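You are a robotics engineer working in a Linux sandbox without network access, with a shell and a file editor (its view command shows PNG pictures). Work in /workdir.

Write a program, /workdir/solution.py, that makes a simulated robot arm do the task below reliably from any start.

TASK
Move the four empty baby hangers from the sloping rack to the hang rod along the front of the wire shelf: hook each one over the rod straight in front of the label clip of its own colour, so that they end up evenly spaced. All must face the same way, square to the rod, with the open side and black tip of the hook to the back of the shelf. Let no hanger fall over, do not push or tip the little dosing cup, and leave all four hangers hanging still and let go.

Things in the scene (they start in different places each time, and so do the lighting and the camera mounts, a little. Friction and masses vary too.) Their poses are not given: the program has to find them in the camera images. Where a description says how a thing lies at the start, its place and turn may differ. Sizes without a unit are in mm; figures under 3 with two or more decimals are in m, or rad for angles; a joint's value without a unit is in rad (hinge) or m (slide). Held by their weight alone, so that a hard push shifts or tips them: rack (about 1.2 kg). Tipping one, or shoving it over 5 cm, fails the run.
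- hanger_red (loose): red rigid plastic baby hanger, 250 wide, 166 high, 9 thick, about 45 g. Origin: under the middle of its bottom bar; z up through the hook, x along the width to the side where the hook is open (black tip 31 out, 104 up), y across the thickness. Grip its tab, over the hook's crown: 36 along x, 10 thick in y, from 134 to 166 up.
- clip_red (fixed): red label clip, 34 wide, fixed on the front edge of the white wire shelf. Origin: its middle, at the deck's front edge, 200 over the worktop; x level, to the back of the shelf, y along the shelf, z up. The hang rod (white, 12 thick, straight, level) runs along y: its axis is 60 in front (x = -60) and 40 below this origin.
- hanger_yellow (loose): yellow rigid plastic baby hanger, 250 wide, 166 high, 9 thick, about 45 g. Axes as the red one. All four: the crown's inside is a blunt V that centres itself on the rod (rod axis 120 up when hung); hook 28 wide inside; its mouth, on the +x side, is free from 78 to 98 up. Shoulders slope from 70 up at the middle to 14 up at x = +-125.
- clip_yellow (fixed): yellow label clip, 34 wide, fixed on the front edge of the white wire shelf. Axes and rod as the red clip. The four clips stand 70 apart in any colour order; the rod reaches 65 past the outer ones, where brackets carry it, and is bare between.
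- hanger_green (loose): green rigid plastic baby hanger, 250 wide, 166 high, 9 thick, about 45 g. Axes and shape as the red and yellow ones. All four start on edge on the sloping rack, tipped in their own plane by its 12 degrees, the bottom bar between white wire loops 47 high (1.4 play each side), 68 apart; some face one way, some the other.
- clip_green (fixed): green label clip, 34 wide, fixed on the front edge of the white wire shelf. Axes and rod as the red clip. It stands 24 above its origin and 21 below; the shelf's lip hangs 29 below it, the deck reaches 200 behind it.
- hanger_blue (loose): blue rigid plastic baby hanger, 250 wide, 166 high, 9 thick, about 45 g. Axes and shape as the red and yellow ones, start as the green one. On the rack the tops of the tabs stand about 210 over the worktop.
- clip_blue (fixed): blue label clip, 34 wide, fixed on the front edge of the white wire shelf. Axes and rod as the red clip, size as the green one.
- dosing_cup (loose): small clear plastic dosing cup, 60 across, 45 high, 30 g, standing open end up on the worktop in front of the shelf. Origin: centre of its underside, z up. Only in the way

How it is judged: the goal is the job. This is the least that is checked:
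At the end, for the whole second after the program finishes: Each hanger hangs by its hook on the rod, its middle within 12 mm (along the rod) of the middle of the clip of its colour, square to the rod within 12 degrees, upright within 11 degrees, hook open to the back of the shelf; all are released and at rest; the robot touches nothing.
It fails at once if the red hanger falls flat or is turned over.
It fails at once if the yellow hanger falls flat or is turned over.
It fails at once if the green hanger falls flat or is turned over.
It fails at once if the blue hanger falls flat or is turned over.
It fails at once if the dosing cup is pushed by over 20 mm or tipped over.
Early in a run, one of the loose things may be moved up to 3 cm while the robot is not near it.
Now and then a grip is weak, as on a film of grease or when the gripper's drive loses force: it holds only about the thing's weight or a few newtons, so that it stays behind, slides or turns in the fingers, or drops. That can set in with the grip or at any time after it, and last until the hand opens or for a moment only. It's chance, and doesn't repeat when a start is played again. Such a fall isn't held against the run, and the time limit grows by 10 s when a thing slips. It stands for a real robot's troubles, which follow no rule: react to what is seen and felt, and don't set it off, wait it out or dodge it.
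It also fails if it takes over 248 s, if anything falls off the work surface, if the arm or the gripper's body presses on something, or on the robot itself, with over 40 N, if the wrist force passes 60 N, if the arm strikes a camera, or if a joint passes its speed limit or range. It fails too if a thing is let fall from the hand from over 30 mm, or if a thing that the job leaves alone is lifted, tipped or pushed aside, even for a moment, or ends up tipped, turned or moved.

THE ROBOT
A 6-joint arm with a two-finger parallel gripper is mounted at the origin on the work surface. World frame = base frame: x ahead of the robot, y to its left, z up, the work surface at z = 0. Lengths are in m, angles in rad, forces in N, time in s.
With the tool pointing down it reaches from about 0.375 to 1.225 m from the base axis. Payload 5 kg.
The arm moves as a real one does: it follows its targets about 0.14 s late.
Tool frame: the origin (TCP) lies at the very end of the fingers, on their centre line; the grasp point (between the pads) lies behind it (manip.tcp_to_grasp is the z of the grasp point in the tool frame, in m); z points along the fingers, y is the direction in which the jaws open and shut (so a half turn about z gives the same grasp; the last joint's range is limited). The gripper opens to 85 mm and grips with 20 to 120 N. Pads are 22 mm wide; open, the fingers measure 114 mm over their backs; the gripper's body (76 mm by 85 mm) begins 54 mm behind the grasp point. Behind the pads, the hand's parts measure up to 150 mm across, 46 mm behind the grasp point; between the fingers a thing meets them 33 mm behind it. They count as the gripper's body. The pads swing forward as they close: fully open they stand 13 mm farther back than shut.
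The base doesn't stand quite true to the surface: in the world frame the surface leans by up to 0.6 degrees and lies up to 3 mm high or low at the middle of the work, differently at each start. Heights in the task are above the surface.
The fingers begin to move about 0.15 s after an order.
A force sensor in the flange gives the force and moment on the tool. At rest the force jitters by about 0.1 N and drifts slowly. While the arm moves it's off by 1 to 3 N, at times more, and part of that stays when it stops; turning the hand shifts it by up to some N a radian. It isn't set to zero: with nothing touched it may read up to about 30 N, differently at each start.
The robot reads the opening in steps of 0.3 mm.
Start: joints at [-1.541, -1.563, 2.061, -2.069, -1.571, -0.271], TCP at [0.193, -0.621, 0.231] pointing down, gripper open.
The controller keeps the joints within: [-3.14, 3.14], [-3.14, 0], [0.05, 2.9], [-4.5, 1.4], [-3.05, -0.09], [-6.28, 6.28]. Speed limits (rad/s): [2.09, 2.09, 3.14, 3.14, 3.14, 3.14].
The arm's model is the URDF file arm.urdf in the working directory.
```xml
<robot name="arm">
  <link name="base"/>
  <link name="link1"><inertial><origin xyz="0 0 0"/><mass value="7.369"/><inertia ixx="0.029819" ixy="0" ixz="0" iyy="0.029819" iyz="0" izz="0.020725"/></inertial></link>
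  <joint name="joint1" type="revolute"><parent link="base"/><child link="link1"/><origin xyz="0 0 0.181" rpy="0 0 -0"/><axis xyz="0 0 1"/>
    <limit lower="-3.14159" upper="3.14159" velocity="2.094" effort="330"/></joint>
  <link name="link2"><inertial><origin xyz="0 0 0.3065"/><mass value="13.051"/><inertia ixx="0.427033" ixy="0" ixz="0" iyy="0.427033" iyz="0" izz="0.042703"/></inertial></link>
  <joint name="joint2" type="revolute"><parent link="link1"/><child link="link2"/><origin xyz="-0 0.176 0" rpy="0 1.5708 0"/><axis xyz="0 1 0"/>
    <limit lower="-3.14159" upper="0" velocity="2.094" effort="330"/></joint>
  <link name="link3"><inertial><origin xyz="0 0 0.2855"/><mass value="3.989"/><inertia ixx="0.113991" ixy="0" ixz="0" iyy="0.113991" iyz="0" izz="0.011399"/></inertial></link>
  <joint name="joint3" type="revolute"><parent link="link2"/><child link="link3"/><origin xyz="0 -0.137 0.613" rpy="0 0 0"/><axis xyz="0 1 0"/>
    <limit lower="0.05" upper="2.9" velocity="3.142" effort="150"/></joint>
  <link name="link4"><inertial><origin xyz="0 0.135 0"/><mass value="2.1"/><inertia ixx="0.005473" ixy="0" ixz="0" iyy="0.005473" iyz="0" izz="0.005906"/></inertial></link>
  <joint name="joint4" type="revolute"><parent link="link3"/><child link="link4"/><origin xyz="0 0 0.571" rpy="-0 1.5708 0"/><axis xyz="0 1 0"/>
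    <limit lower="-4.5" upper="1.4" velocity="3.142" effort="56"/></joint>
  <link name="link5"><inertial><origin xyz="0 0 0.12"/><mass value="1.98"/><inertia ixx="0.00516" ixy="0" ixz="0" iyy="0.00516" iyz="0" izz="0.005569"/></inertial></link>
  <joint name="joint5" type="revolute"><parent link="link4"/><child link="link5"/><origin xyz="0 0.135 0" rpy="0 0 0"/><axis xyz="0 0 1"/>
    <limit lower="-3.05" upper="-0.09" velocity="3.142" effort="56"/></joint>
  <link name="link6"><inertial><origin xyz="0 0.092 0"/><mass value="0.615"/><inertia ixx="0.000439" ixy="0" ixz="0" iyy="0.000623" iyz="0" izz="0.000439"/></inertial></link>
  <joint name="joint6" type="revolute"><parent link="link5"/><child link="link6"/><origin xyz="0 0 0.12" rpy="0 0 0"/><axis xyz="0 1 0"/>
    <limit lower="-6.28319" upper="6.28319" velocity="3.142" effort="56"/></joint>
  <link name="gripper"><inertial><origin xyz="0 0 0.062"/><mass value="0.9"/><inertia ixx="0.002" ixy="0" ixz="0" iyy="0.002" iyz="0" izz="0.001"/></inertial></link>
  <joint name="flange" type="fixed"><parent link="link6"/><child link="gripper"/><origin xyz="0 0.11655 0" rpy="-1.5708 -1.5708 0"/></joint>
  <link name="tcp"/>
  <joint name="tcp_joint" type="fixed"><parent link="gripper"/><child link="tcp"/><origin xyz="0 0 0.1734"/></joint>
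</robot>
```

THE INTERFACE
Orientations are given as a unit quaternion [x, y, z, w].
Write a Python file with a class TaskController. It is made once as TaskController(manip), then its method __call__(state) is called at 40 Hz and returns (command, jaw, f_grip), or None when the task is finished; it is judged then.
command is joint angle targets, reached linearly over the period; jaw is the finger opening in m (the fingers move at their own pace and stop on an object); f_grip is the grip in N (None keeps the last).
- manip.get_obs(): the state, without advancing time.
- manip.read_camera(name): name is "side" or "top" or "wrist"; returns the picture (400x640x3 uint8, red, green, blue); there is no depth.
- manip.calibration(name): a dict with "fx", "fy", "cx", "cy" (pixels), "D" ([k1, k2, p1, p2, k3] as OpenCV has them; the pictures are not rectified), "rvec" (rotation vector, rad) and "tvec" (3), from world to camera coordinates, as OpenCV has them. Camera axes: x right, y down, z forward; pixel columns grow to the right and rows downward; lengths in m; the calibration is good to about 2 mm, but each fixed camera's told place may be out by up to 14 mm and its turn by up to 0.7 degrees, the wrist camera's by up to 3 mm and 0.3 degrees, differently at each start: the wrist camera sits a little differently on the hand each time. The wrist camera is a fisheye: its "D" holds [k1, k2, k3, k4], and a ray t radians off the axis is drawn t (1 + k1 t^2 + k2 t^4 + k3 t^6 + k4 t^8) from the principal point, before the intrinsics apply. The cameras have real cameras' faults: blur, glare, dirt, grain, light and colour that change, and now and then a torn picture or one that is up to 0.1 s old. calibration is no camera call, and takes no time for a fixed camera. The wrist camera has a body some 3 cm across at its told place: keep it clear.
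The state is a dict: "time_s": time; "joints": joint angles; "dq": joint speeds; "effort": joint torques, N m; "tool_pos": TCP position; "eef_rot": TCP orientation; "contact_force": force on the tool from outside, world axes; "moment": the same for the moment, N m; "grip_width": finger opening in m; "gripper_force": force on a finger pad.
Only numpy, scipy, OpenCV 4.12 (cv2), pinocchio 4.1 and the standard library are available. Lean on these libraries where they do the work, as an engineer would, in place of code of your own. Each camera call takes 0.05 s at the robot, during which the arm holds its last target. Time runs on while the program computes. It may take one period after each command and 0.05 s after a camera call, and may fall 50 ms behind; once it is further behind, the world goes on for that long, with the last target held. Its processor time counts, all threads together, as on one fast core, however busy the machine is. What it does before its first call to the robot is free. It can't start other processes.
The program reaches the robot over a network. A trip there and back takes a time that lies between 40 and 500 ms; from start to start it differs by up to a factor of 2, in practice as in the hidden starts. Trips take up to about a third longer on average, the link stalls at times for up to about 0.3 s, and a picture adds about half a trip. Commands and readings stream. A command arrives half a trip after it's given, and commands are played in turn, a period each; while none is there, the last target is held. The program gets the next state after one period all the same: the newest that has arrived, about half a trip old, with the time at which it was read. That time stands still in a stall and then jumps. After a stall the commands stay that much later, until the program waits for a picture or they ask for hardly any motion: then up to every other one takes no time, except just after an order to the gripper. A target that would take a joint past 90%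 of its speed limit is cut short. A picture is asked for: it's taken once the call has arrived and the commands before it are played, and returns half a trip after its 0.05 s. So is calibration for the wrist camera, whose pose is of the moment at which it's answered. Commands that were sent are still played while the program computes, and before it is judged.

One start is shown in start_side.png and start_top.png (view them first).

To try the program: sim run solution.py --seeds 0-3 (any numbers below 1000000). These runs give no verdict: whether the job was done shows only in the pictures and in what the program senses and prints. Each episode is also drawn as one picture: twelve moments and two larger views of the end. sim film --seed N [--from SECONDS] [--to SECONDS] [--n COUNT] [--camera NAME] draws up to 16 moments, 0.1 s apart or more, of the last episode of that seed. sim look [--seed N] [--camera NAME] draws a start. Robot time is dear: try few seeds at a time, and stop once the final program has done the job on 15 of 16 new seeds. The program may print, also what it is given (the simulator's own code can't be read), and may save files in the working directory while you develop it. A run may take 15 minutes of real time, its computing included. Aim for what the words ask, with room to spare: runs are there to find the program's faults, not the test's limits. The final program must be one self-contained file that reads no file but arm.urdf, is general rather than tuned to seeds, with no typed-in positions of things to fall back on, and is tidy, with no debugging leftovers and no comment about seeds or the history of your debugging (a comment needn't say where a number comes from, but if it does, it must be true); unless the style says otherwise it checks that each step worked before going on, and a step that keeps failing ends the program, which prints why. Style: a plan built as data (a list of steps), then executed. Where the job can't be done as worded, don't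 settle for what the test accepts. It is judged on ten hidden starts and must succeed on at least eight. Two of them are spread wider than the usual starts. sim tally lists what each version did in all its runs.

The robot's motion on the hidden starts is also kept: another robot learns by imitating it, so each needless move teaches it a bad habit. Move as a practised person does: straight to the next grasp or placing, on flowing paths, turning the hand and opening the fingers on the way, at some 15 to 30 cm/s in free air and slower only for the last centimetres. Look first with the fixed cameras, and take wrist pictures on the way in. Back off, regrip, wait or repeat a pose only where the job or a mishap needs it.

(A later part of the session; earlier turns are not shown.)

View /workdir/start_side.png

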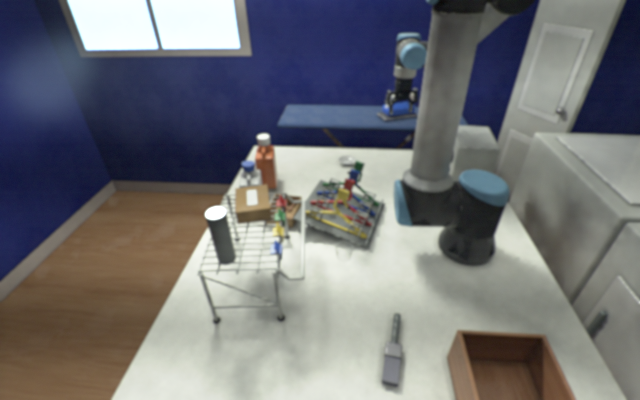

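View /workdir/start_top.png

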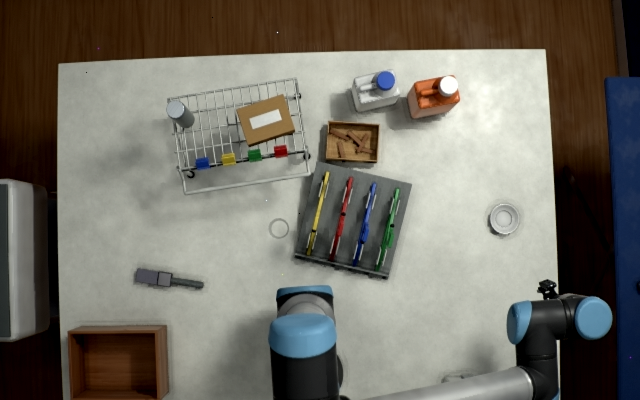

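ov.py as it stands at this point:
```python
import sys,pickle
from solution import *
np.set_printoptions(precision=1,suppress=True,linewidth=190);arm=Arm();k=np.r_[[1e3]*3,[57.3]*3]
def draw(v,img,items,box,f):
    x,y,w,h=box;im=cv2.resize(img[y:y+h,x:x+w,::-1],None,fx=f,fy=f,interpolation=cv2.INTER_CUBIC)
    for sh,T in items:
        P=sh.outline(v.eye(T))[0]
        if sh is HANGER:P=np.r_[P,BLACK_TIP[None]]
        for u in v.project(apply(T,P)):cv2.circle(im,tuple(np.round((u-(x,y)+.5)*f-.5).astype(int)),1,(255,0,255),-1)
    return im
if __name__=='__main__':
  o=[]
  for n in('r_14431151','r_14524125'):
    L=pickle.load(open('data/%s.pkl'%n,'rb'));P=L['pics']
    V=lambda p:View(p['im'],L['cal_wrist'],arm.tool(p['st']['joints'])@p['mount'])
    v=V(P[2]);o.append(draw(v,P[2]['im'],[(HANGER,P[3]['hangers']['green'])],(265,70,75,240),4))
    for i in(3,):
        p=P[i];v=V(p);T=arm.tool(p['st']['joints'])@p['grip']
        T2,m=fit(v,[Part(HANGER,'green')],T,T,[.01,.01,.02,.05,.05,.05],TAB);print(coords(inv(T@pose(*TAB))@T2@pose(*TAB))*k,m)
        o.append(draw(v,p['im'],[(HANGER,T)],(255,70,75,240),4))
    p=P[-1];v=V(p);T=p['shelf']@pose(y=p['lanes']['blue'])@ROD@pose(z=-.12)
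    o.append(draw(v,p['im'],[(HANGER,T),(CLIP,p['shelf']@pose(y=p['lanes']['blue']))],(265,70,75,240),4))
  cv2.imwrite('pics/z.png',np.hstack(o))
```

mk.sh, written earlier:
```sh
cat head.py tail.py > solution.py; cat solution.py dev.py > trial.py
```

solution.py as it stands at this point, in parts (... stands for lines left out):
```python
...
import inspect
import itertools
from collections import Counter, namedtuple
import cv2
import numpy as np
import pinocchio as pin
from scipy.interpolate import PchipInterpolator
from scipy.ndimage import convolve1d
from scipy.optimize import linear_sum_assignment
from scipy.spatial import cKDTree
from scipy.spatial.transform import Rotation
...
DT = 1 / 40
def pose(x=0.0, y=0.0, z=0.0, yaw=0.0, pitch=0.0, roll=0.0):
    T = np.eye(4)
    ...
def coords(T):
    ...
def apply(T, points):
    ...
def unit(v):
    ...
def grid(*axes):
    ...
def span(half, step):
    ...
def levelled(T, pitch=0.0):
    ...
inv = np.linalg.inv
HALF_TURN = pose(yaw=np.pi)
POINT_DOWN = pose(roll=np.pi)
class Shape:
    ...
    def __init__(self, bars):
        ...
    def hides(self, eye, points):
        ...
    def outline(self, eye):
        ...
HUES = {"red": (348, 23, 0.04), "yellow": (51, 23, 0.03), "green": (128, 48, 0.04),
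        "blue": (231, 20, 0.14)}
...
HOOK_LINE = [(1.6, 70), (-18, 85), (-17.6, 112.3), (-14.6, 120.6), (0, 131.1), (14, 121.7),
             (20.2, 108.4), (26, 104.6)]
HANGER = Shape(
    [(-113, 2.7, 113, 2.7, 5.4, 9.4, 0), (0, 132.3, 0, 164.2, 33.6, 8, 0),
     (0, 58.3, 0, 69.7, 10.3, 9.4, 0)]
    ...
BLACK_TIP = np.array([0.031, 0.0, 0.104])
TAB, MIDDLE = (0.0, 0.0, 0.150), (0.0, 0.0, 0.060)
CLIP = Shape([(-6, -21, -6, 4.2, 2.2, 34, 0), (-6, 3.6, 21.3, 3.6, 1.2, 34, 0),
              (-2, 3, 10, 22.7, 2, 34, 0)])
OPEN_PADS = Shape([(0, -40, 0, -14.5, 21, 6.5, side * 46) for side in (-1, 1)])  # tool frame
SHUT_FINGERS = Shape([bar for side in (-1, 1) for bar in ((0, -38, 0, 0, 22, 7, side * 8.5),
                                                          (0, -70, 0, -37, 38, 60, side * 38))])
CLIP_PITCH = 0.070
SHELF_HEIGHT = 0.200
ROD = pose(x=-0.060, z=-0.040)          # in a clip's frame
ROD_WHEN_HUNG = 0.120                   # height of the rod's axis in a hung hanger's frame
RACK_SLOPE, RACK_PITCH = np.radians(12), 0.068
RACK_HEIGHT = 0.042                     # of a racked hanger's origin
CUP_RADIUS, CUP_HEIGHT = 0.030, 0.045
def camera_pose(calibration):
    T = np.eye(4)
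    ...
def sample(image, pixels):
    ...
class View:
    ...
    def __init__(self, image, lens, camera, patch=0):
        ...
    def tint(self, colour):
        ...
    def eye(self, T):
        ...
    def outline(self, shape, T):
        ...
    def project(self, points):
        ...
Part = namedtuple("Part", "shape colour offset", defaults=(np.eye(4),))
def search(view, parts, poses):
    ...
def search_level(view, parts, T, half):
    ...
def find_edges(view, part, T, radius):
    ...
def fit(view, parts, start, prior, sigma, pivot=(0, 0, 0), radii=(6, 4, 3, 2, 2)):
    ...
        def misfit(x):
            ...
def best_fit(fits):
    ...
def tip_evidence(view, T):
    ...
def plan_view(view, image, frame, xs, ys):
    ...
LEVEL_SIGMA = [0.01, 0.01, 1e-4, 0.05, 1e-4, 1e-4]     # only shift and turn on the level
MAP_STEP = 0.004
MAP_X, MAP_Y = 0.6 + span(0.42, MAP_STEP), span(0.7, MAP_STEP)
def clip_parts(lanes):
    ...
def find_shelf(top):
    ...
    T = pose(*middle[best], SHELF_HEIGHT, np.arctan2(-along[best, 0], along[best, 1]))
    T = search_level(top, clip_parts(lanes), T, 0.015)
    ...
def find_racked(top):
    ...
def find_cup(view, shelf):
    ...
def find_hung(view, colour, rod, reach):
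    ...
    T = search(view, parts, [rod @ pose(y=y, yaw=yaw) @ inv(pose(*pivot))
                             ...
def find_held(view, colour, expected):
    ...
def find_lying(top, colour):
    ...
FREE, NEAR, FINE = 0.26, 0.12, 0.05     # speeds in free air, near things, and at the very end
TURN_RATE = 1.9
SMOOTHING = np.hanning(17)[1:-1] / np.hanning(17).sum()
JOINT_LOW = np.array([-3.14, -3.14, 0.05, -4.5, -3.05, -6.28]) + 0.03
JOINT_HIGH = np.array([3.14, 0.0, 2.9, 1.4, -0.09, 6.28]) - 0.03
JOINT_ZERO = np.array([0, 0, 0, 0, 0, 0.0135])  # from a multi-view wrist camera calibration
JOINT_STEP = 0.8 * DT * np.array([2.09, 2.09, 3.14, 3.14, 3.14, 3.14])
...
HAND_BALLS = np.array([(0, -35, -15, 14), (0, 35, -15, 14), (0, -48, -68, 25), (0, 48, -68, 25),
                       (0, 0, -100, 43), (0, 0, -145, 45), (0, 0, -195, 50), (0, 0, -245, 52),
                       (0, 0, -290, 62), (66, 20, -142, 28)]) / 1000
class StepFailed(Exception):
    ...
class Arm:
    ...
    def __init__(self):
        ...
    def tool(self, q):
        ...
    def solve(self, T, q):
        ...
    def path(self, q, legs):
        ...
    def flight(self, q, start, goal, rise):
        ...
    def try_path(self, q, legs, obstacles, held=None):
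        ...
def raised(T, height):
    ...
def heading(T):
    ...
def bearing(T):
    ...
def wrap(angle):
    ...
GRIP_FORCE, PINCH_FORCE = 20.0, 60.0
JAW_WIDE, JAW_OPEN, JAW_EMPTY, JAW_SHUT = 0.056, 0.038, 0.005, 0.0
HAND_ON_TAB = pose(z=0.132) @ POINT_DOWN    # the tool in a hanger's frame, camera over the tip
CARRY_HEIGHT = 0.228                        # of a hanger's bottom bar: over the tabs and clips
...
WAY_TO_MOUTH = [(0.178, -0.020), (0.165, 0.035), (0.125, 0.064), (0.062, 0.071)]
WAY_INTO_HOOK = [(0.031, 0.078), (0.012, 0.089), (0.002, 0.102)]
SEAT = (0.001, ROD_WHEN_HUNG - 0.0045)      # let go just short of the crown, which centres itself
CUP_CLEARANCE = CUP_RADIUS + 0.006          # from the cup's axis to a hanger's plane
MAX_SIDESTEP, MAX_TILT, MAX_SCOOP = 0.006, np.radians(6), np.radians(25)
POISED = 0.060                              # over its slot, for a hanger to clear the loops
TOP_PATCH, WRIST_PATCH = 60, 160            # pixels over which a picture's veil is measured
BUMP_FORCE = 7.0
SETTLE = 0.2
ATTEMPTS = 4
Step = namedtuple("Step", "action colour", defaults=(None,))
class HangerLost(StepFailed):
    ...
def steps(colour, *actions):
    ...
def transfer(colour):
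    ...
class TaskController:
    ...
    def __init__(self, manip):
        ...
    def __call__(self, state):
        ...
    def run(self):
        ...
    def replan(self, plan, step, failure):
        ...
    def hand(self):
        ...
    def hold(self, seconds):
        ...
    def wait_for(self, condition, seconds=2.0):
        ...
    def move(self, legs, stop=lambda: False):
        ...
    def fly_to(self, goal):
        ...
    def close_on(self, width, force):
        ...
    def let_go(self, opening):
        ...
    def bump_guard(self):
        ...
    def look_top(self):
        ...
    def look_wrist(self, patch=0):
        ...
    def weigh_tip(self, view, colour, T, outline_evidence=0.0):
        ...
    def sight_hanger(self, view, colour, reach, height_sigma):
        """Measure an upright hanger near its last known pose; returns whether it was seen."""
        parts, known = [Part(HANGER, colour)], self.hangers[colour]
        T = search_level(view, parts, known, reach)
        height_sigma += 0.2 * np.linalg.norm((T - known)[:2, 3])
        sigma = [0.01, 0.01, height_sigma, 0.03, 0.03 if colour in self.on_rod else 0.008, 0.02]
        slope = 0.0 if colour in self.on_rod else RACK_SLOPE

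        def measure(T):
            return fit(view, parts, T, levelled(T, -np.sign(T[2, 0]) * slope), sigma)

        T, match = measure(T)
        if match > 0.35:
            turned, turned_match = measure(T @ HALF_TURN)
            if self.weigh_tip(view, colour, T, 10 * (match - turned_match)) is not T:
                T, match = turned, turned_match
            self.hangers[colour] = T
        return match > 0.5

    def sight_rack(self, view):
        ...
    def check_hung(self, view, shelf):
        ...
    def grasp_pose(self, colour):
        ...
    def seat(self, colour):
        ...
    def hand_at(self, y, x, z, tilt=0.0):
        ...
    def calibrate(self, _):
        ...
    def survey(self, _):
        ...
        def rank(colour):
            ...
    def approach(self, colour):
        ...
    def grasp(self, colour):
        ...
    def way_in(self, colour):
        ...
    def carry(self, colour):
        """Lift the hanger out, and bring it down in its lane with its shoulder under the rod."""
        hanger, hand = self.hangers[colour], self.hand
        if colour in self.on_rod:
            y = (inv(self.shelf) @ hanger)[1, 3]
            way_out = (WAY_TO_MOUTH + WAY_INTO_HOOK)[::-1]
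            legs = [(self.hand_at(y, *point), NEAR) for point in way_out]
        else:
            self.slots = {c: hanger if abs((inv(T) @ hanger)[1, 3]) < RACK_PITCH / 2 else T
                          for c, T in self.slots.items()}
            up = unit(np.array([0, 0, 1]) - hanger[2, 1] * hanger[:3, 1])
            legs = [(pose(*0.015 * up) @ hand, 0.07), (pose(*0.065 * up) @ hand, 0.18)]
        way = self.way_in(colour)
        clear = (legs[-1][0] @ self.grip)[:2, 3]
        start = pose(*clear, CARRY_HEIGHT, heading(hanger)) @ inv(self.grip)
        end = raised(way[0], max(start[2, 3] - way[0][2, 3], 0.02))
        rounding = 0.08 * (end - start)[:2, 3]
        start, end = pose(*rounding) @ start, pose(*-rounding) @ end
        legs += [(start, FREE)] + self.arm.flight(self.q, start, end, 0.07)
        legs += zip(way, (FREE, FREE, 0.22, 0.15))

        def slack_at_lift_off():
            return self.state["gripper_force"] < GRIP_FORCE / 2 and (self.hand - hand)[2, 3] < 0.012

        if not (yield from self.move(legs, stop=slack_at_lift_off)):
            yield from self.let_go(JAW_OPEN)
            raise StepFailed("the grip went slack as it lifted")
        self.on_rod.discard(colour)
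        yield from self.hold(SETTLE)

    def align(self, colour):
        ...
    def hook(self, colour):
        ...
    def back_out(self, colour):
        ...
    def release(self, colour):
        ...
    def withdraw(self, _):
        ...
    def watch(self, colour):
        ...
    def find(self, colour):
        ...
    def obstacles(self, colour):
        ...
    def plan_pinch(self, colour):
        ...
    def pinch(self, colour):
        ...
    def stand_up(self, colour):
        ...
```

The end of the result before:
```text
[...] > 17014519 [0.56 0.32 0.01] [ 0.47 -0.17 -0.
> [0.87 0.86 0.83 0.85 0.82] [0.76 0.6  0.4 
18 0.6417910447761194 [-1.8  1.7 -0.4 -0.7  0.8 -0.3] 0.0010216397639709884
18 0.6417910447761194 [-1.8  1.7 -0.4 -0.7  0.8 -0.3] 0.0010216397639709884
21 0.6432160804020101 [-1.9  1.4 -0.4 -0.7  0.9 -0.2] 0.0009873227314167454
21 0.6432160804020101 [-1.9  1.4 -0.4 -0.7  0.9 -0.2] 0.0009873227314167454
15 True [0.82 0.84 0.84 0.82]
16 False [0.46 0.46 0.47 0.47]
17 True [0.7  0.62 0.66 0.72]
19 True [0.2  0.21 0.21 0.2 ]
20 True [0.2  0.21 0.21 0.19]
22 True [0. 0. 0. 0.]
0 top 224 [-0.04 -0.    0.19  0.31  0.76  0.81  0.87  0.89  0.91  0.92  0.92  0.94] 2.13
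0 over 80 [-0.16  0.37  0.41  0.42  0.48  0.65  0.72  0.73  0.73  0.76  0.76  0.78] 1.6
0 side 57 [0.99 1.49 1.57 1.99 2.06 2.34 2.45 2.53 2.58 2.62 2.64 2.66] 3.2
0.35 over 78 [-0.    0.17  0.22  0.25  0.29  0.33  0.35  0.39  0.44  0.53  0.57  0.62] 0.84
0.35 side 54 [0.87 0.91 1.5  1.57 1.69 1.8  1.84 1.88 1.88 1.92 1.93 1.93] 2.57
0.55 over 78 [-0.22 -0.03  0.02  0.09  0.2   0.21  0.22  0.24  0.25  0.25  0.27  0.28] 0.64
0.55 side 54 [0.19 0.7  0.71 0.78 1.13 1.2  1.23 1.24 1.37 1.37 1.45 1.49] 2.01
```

```bash
cd /workdir && export OMP_NUM_THREADS=1 OPENBLAS_NUM_THREADS=1; cat > t3.py <<'E'
from ov import *
d=pickle.load(open('data/r_17464788.pkl','rb'));P=d['pics'];o=[]
for i in(17,19):
    p=P[i];v=View(p['im'],d['cal_wrist'],arm.tool(p['st']['joints'])@p['mount']);rod=p['shelf']@pose(y=p['lanes']['yellow'])@ROD
    T,m=find_hung(v,'yellow',rod,.03);print(m,coords(inv(rod)@T@pose(z=.12))*k,coords(inv(rod)@p['hangers']['yellow']@pose(z=.12))*k)
    parts=[Part(HANGER,'yellow')];S=search_level(v,parts,T,.035);T2,m=fit(v,parts,S,S,[.01,.01,.002,.03,.03,.02]);print(m,coords(inv(rod)@T2@pose(z=.12))*k)
    o+=[draw(v,p['im'],[(HANGER,X)],(240,20,120,280),3) for X in(T,T2)]
cv2.imwrite('pics/z.png',np.hstack(o))
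E
python3 t3.py
```

View /workdir/pics/z.png

```text
0.7105263157894737 [ 0.5 -1.5  0.5 -0.6  0.1  0.9] [-1.  -0.   4.5  0.   0.  -0. ]
0.7066666666666667 [ 0.5 -1.6  0.5 -0.6  0.1  0.9]
0.8503401360544217 [-0.8  1.9  0.3 -0.2 -1.1 -0.1] [-0.9  7.6  0.2  5.4 -0.4  0.7]
0.8571428571428571 [-0.7  1.9  0.4 -0.2 -1.1 -0.1]
```

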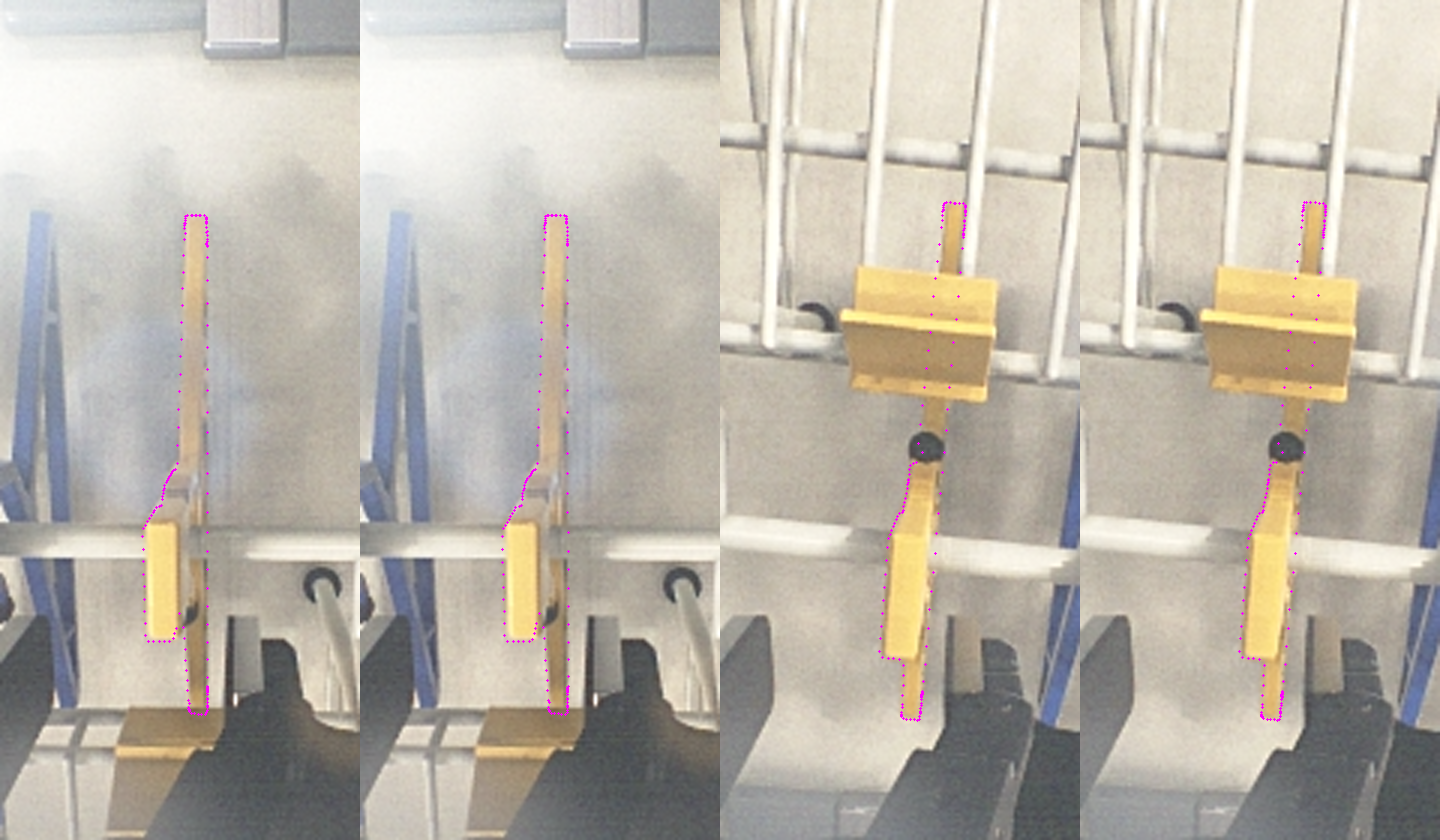

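```bash
cd /workdir && python3 - <<'E'
s=open('tail.py').read()
a='''        T = search_level(view, parts, known, reach)
        height_sigma += 0.2 * np.linalg.norm((T - known)[:2, 3])
        sigma = [0.01, 0.01, height_sigma, 0.03, 0.03 if colour in self.on_rod else 0.008, 0.02]
        slope = 0.0 if colour in self.on_rod else RACK_SLOPE
'''
b='''        if colour in self.on_rod:
            T, _ = find_hung(view, colour, levelled(known @ pose(z=ROD_WHEN_HUNG)), reach)
            slope, slope_sigma = 0.0, 0.03
        else:
            T = search_level(view, parts, known, reach)
            slope, slope_sigma = RACK_SLOPE, 0.008
        height_sigma += 0.2 * np.linalg.norm((T - known)[:2, 3])
        sigma = [0.01, 0.01, height_sigma, 0.03, slope_sigma, 0.02]
'''
assert a in s
open('tail.py','w').write(s.replace(a,b))
E
sh mk.sh; export OMP_NUM_THREADS=1; python3 - <<'E'
from ov import *
d=pickle.load(open('data/r_17464788.pkl','rb'));p=d['pics'][19]
c=TaskController(None);c.hangers=dict(p['hangers']);c.on_rod=set(HUES)
v=View(p['im'],d['cal_wrist'],arm.tool(p['st']['joints'])@p['mount'],160)
print(c.sight_hanger(v,'yellow',.035,.0012),c.evidence,coords(inv(p['shelf']@pose(y=p['lanes']['yellow'])@ROD)@c.hangers['yellow']@pose(z=.12))*k)
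E
md5sum solution.py; sim run solution.py --seeds 37-42
```

```text
True {'yellow': np.float64(1.4871677335427729)} [-0.9  1.8  0.3 -0.1 -1.1 -0.1]
7dfedfc564487143786af8c8d0665f4b  solution.py
seed 37: ran (51.05 s, 1.33 s of it while the program computed)
  peaks (forces smoothed over 0.04 s; joint_speed as a share of its limit): {'wrist_N': 1.71, 'joint_speed': 0.73}
  printed:
    The red hanger hangs +1 mm from its clip, turned -0 and tilted +0 degrees.
    The green hanger hangs +1 mm from its clip, turned +0 and tilted +2 degrees.
    The blue hanger hangs -1 mm from its clip, turned +0 and tilted +2 degrees.
    The yellow hanger hangs +1 mm from its clip, turned +1 and tilted -1 degrees.
    All four hangers hang on the rod.
seed 38: ran (56.63 s, 1.05 s of it while the program computed)
  peaks (forces smoothed over 0.04 s; joint_speed as a share of its limit): {'wrist_N': 2.24, 'joint_speed': 0.77}
  printed:
    The green hanger hangs +1 mm from its clip, turned -0 and tilted +0 degrees.
    Step carry red failed: the grip went slack as it lifted.
    The red hanger hangs +0 mm from its clip, turned -0 and tilted -0 degrees.
    The yellow hanger hangs +0 mm from its clip, turned +0 and tilted +2 degrees.
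    The blue hanger hangs +1 mm from its clip, turned +0 and tilted -0 degrees.
    All four hangers hang on the rod.
seed 39: ran (53.25 s, 1.12 s of it while the program computed)
  peaks (forces smoothed over 0.04 s; joint_speed as a share of its limit): {'wrist_N': 2.86, 'joint_speed': 0.75}
  printed:
    The red hanger hangs +0 mm from its clip, turned -0 and tilted -0 degrees.
    The green hanger hangs +2 mm from its clip, turned +0 and tilted -0 degrees.
    The blue hanger hangs +1 mm from its clip, turned +0 and tilted +0 degrees.
    The yellow hanger hangs +2 mm from its clip, turned -0 and tilted -0 degrees.
    All four hangers hang on the rod.
seed 40: ran (55.72 s, 1.06 s of it while the program computed)
  peaks (forces smoothed over 0.04 s; joint_speed as a share of its limit): {'wrist_N': 2.78, 'joint_speed': 0.68}
  printed:
    The green hanger hangs -1 mm from its clip, turned -0 and tilted -1 degrees.
    The red hanger hangs +3 mm from its clip, turned +0 and tilted +1 degrees.
    The yellow hanger hangs +1 mm from its clip, turned +2 and tilted +4 degrees.
    The blue hanger hangs +2 mm from its clip, turned -0 and tilted -1 degrees.
    All four hangers hang on the rod.
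seed 41: ran (57.22 s, 1.06 s of it while the program computed)
  peaks (forces smoothed over 0.04 s; joint_speed as a share of its limit): {'wrist_N': 2.14, 'joint_speed': 0.72}
  printed:
    The red hanger hangs +1 mm from its clip, turned -0 and tilted +1 degrees.
    The green hanger hangs +1 mm from its clip, turned -0 and tilted +1 degrees.
    The blue hanger hangs +1 mm from its clip, turned +0 and tilted +2 degrees.
    The yellow hanger hangs +1 mm from its clip, turned +0 and tilted -1 degrees.
    All four hangers hang on the rod.
seed 42: ran (58.18 s, 0.99 s of it while the program computed)
  peaks (forces smoothed over 0.04 s; joint_speed as a share of its limit): {'wrist_N': 2.57, 'joint_speed': 0.73}
  printed:
    The green hanger hangs +3 mm from its clip, turned +0 and tilted +1 degrees.
    The red hanger hangs +1 mm from its clip, turned -0 and tilted +1 degrees.
    The yellow hanger hangs +3 mm from its clip, turned +0 and tilted +0 degrees.
    The blue hanger hangs +1 mm from its clip, turned -0 and tilted -1 degrees.
    All four hangers hang on the rod.
seed 37 drawn, picture: /workdir/pics/film_66_37.png
seed 38 drawn, picture: /workdir/pics/film_66_38.png
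seed 39 drawn, picture: /workdir/pics/film_66_39.png
seed 40 drawn, picture: /workdir/pics/film_66_40.png
seed 41 drawn, picture: /workdir/pics/film_66_41.png
seed 42 drawn, picture: /workdir/pics/film_66_42.png
6 run
```

```bash
cd /workdir && sim run solution.py --seeds 43-47
```

```text
seed 43: ran (55.3 s, 1.07 s of it while the program computed)
  peaks (forces smoothed over 0.04 s; joint_speed as a share of its limit): {'wrist_N': 2.44, 'joint_speed': 0.72}
  printed:
    The red hanger hangs +1 mm from its clip, turned -0 and tilted +1 degrees.
    The green hanger hangs -0 mm from its clip, turned -0 and tilted +1 degrees.
    The yellow hanger hangs +2 mm from its clip, turned -0 and tilted +0 degrees.
    The cup is under the blue hanger's place: its bar will rest on the rim.
    The blue hanger hangs +1 mm from its clip, turned +0 and tilted +1 degrees.
    All four hangers hang on the rod.
seed 44: ran (60.48 s, 1.12 s of it while the program computed)
  peaks (forces smoothed over 0.04 s; joint_speed as a share of its limit): {'wrist_N': 2.49, 'joint_speed': 0.71}
  printed:
    The red hanger hangs +1 mm from its clip, turned +0 and tilted +1 degrees.
    Step carry green failed: the grip went slack as it lifted.
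    The green hanger hangs +1 mm from its clip, turned -0 and tilted -0 degrees.
    The yellow hanger hangs +2 mm from its clip, turned +0 and tilted +1 degrees.
    Step carry blue failed: the grip went slack as it lifted.
    The blue hanger hangs +1 mm from its clip, turned -0 and tilted -1 degrees.
    All four hangers hang on the rod.
seed 45: ran (51.92 s, 1.28 s of it while the program computed)
  peaks (forces smoothed over 0.04 s; joint_speed as a share of its limit): {'wrist_N': 2.67, 'joint_speed': 0.69}
  printed:
    The red hanger hangs +0 mm from its clip, turned +0 and tilted +1 degrees.
    The green hanger hangs -1 mm from its clip, turned +0 and tilted +1 degrees.
    The yellow hanger hangs +1 mm from its clip, turned +0 and tilted +2 degrees.
    The blue hanger hangs +0 mm from its clip, turned +0 and tilted -1 degrees.
    All four hangers hang on the rod.
seed 46: ran (51.63 s, 1.08 s of it while the program computed)
  peaks (forces smoothed over 0.04 s; joint_speed as a share of its limit): {'wrist_N': 2.34, 'joint_speed': 0.69}
  printed:
    The green hanger hangs -1 mm from its clip, turned +1 and tilted -1 degrees.
    The red hanger hangs +1 mm from its clip, turned +0 and tilted +1 degrees.
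    The blue hanger hangs +1 mm from its clip, turned +2 and tilted +3 degrees.
    The yellow hanger hangs +2 mm from its clip, turned +0 and tilted -0 degrees.
    All four hangers hang on the rod.
seed 47: ran (54.51 s, 1.18 s of it while the program computed)
  peaks (forces smoothed over 0.04 s; joint_speed as a share of its limit): {'wrist_N': 2.84, 'joint_speed': 0.66}
  printed:
    The green hanger hangs +2 mm from its clip, turned +1 and tilted +0 degrees.
    The red hanger hangs +2 mm from its clip, turned +1 and tilted -1 degrees.
    The yellow hanger hangs +2 mm from its clip, turned +0 and tilted +0 degrees.
    The blue hanger hangs +1 mm from its clip, turned -0 and tilted -1 degrees.
    All four hangers hang on the rod.
seed 43 drawn, picture: /workdir/pics/film_71_43.png
seed 44 drawn, picture: /workdir/pics/film_71_44.png
seed 45 drawn, picture: /workdir/pics/film_71_45.png
seed 46 drawn, picture: /workdir/pics/film_71_46.png
seed 47 drawn, picture: /workdir/pics/film_71_47.png
5 run
```

```bash
cd /workdir && sim run solution.py --seeds 48-52; python3 - <<'E'
import cv2,glob,numpy as np
o=[]
for s in range(37,53):
    im=cv2.imread(sorted(glob.glob(f'pics/film_*_{s}.png'))[-1]);c=im[720:1010,90:510].copy();cv2.putText(c,str(s),(5,280),0,.9,(0,0,255),2);o.append(c)
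cv2.imwrite('pics/z.png',np.vstack([np.hstack(o[i:i+4]) for i in range(0,16,4)]))
E
```

View /workdir/pics/z.png

```text
seed 48: ran (53.69 s, 1.01 s of it while the program computed)
  peaks (forces smoothed over 0.04 s; joint_speed as a share of its limit): {'wrist_N': 2.94, 'joint_speed': 0.62}
  printed:
    The green hanger hangs +1 mm from its clip, turned +0 and tilted +0 degrees.
    The red hanger hangs +2 mm from its clip, turned -0 and tilted +1 degrees.
    The yellow hanger hangs -1 mm from its clip, turned -0 and tilted +0 degrees.
    The blue hanger hangs +1 mm from its clip, turned +0 and tilted -1 degrees.
    All four hangers hang on the rod.
seed 49: ran (54.99 s, 1.07 s of it while the program computed)
  peaks (forces smoothed over 0.04 s; joint_speed as a share of its limit): {'wrist_N': 2.05, 'joint_speed': 0.63}
  printed:
    The green hanger hangs +4 mm from its clip, turned -0 and tilted +0 degrees.
    The red hanger hangs +4 mm from its clip, turned +0 and tilted +1 degrees.
    The yellow hanger hangs +4 mm from its clip, turned +0 and tilted +2 degrees.
    The blue hanger hangs +2 mm from its clip, turned +0 and tilted -1 degrees.
    All four hangers hang on the rod.
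seed 50: ran (48.94 s, 1.08 s of it while the program computed)
  peaks (forces smoothed over 0.04 s; joint_speed as a share of its limit): {'wrist_N': 2.49, 'joint_speed': 0.73}
  printed:
    The red hanger hangs +2 mm from its clip, turned +0 and tilted +0 degrees.
    The green hanger hangs +2 mm from its clip, turned -0 and tilted +1 degrees.
    The yellow hanger hangs +2 mm from its clip, turned +1 and tilted +2 degrees.
    The blue hanger hangs +1 mm from its clip, turned +0 and tilted -0 degrees.
    All four hangers hang on the rod.
seed 51: ran (59.23 s, 1.2 s of it while the program computed)
  peaks (forces smoothed over 0.04 s; joint_speed as a share of its limit): {'wrist_N': 2.25, 'joint_speed': 0.66}
  printed:
    The cup is under the green hanger's place: its bar will rest on the rim.
    The green hanger hangs +2 mm from its clip, turned -0 and tilted +3 degrees.
    The red hanger hangs +2 mm from its clip, turned +0 and tilted -0 degrees.
    Step carry yellow failed: the grip went slack as it lifted.
    The yellow hanger hangs +1 mm from its clip, turned +0 and tilted +0 degrees.
    The blue hanger hangs +2 mm from its clip, turned -0 and tilted -0 degrees.
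    All four hangers hang on the rod.
seed 52: ran (52.98 s, 1.06 s of it while the program computed)
  peaks (forces smoothed over 0.04 s; joint_speed as a share of its limit): {'wrist_N': 2.16, 'joint_speed': 0.62}
  printed:
    The green hanger hangs +2 mm from its clip, turned -0 and tilted +1 degrees.
    The red hanger hangs +2 mm from its clip, turned -0 and tilted +1 degrees.
    The blue hanger hangs +1 mm from its clip, turned +0 and tilted -0 degrees.
    The yellow hanger hangs +1 mm from its clip, turned +0 and tilted -0 degrees.
    All four hangers hang on the rod.
seed 48 drawn, picture: /workdir/pics/film_76_48.png
seed 49 drawn, picture: /workdir/pics/film_76_49.png
seed 50 drawn, picture: /workdir/pics/film_76_50.png
seed 51 drawn, picture: /workdir/pics/film_76_51.png
seed 52 drawn, picture: /workdir/pics/film_76_52.png
5 run
```

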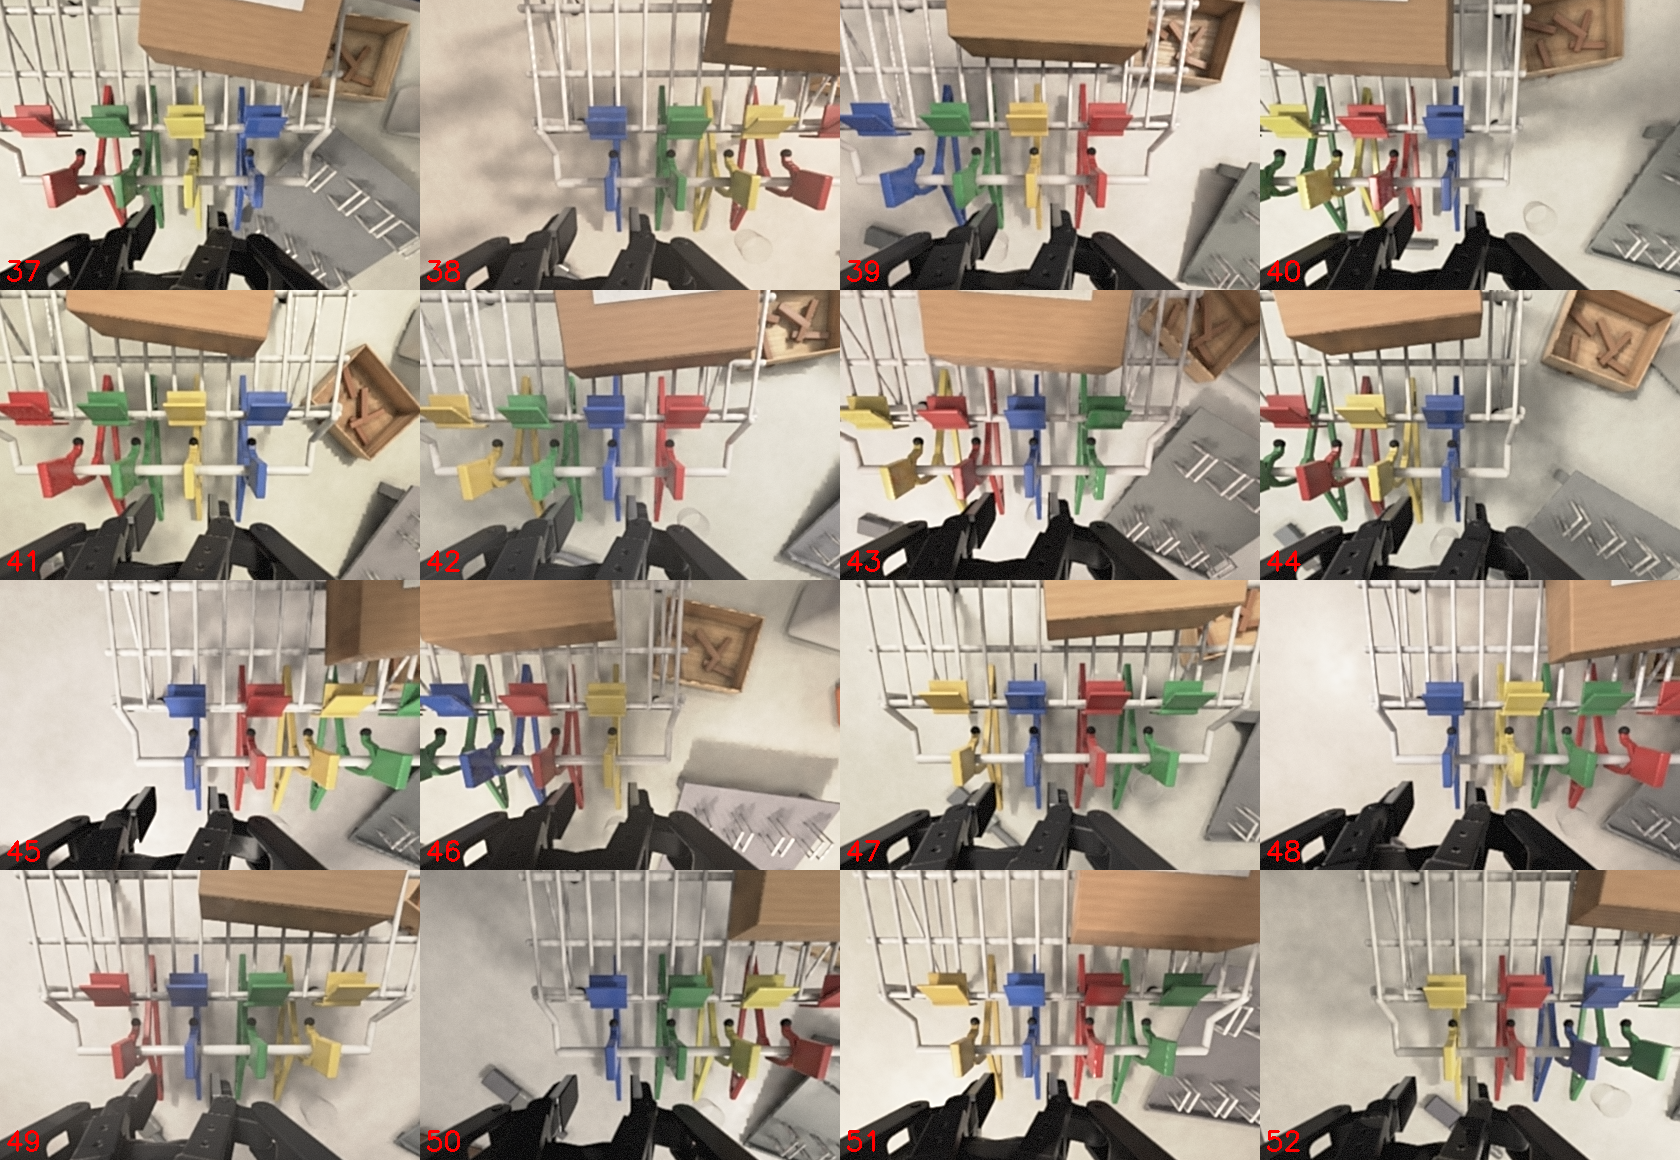

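```bash
cd /workdir && md5sum solution.py; grep -nE -i "seed|debug|DBG|pickle|open\(|imwrite|TODO" solution.py; grep -n "^import\|^from" solution.py; wc -l solution.py; sim tally | tail -30
```

```text
7dfedfc564487143786af8c8d0665f4b  solution.py
8:import inspect
9:import itertools
10:from collections import Counter, namedtuple
12:import cv2
13:import numpy as np
14:import pinocchio as pin
15:from scipy.interpolate import PchipInterpolator
16:from scipy.ndimage import convolve1d
17:from scipy.optimize import linear_sum_assignment
18:from scipy.spatial import cKDTree
19:from scipy.spatial.transform import Rotation
1164 solution.py
versions 1-8: 29 runs
version 9, drop.py: 1 runs, on seeds 0; peak wrist force 3 N, highest fall 190 mm, largest shift of a thing to be left alone 29 mm
version 10, d1.py: 1 runs, on seeds 3; peak wrist force 2 N, highest fall 202 mm, largest shift of a thing to be left alone 1 mm
version 11, d2.py: 1 runs, on seeds 7; peak wrist force 3 N, highest fall 130 mm, largest shift of a thing to be left alone 0 mm
version 12, d3.py: 1 runs, on seeds 6; peak wrist force 3 N, highest fall 135 mm, largest shift of a thing to be left alone 0 mm
version 13, d4.py: 1 runs, on seeds 11; peak wrist force 60 N, highest fall 0 mm, largest shift of a thing to be left alone 0 mm
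version 14, d5.py: 1 runs, on seeds 11; peak wrist force 47 N, highest fall 1 mm, largest shift of a thing to be left alone 0 mm
version 15, solution.py: 16 runs, on seeds 16-31; peak wrist force 60 N, highest fall 4 mm, largest shift of a thing to be left alone 0 mm
version 16, trial.py: 1 runs, on seeds 28; peak wrist force 60 N, highest fall 1 mm, largest shift of a thing to be left alone 0 mm
version 17, t2.py: 1 runs, on seeds 28; peak wrist force 2 N, highest fall 0 mm, largest shift of a thing to be left alone 0 mm
version 18, solution.py: 6 runs, on seeds 28,32-36; peak wrist force 3 N, highest fall 2 mm, largest shift of a thing to be left alone 0 mm
version 19, trial.py: 1 runs, on seeds 28; peak wrist force 2 N, highest fall 1 mm, largest shift of a thing to be left alone 0 mm
version 20, solution.py as it stands: 16 runs, on seeds 37-52; peak wrist force 3 N, highest fall 3 mm, largest shift of a thing to be left alone 1 mm
```

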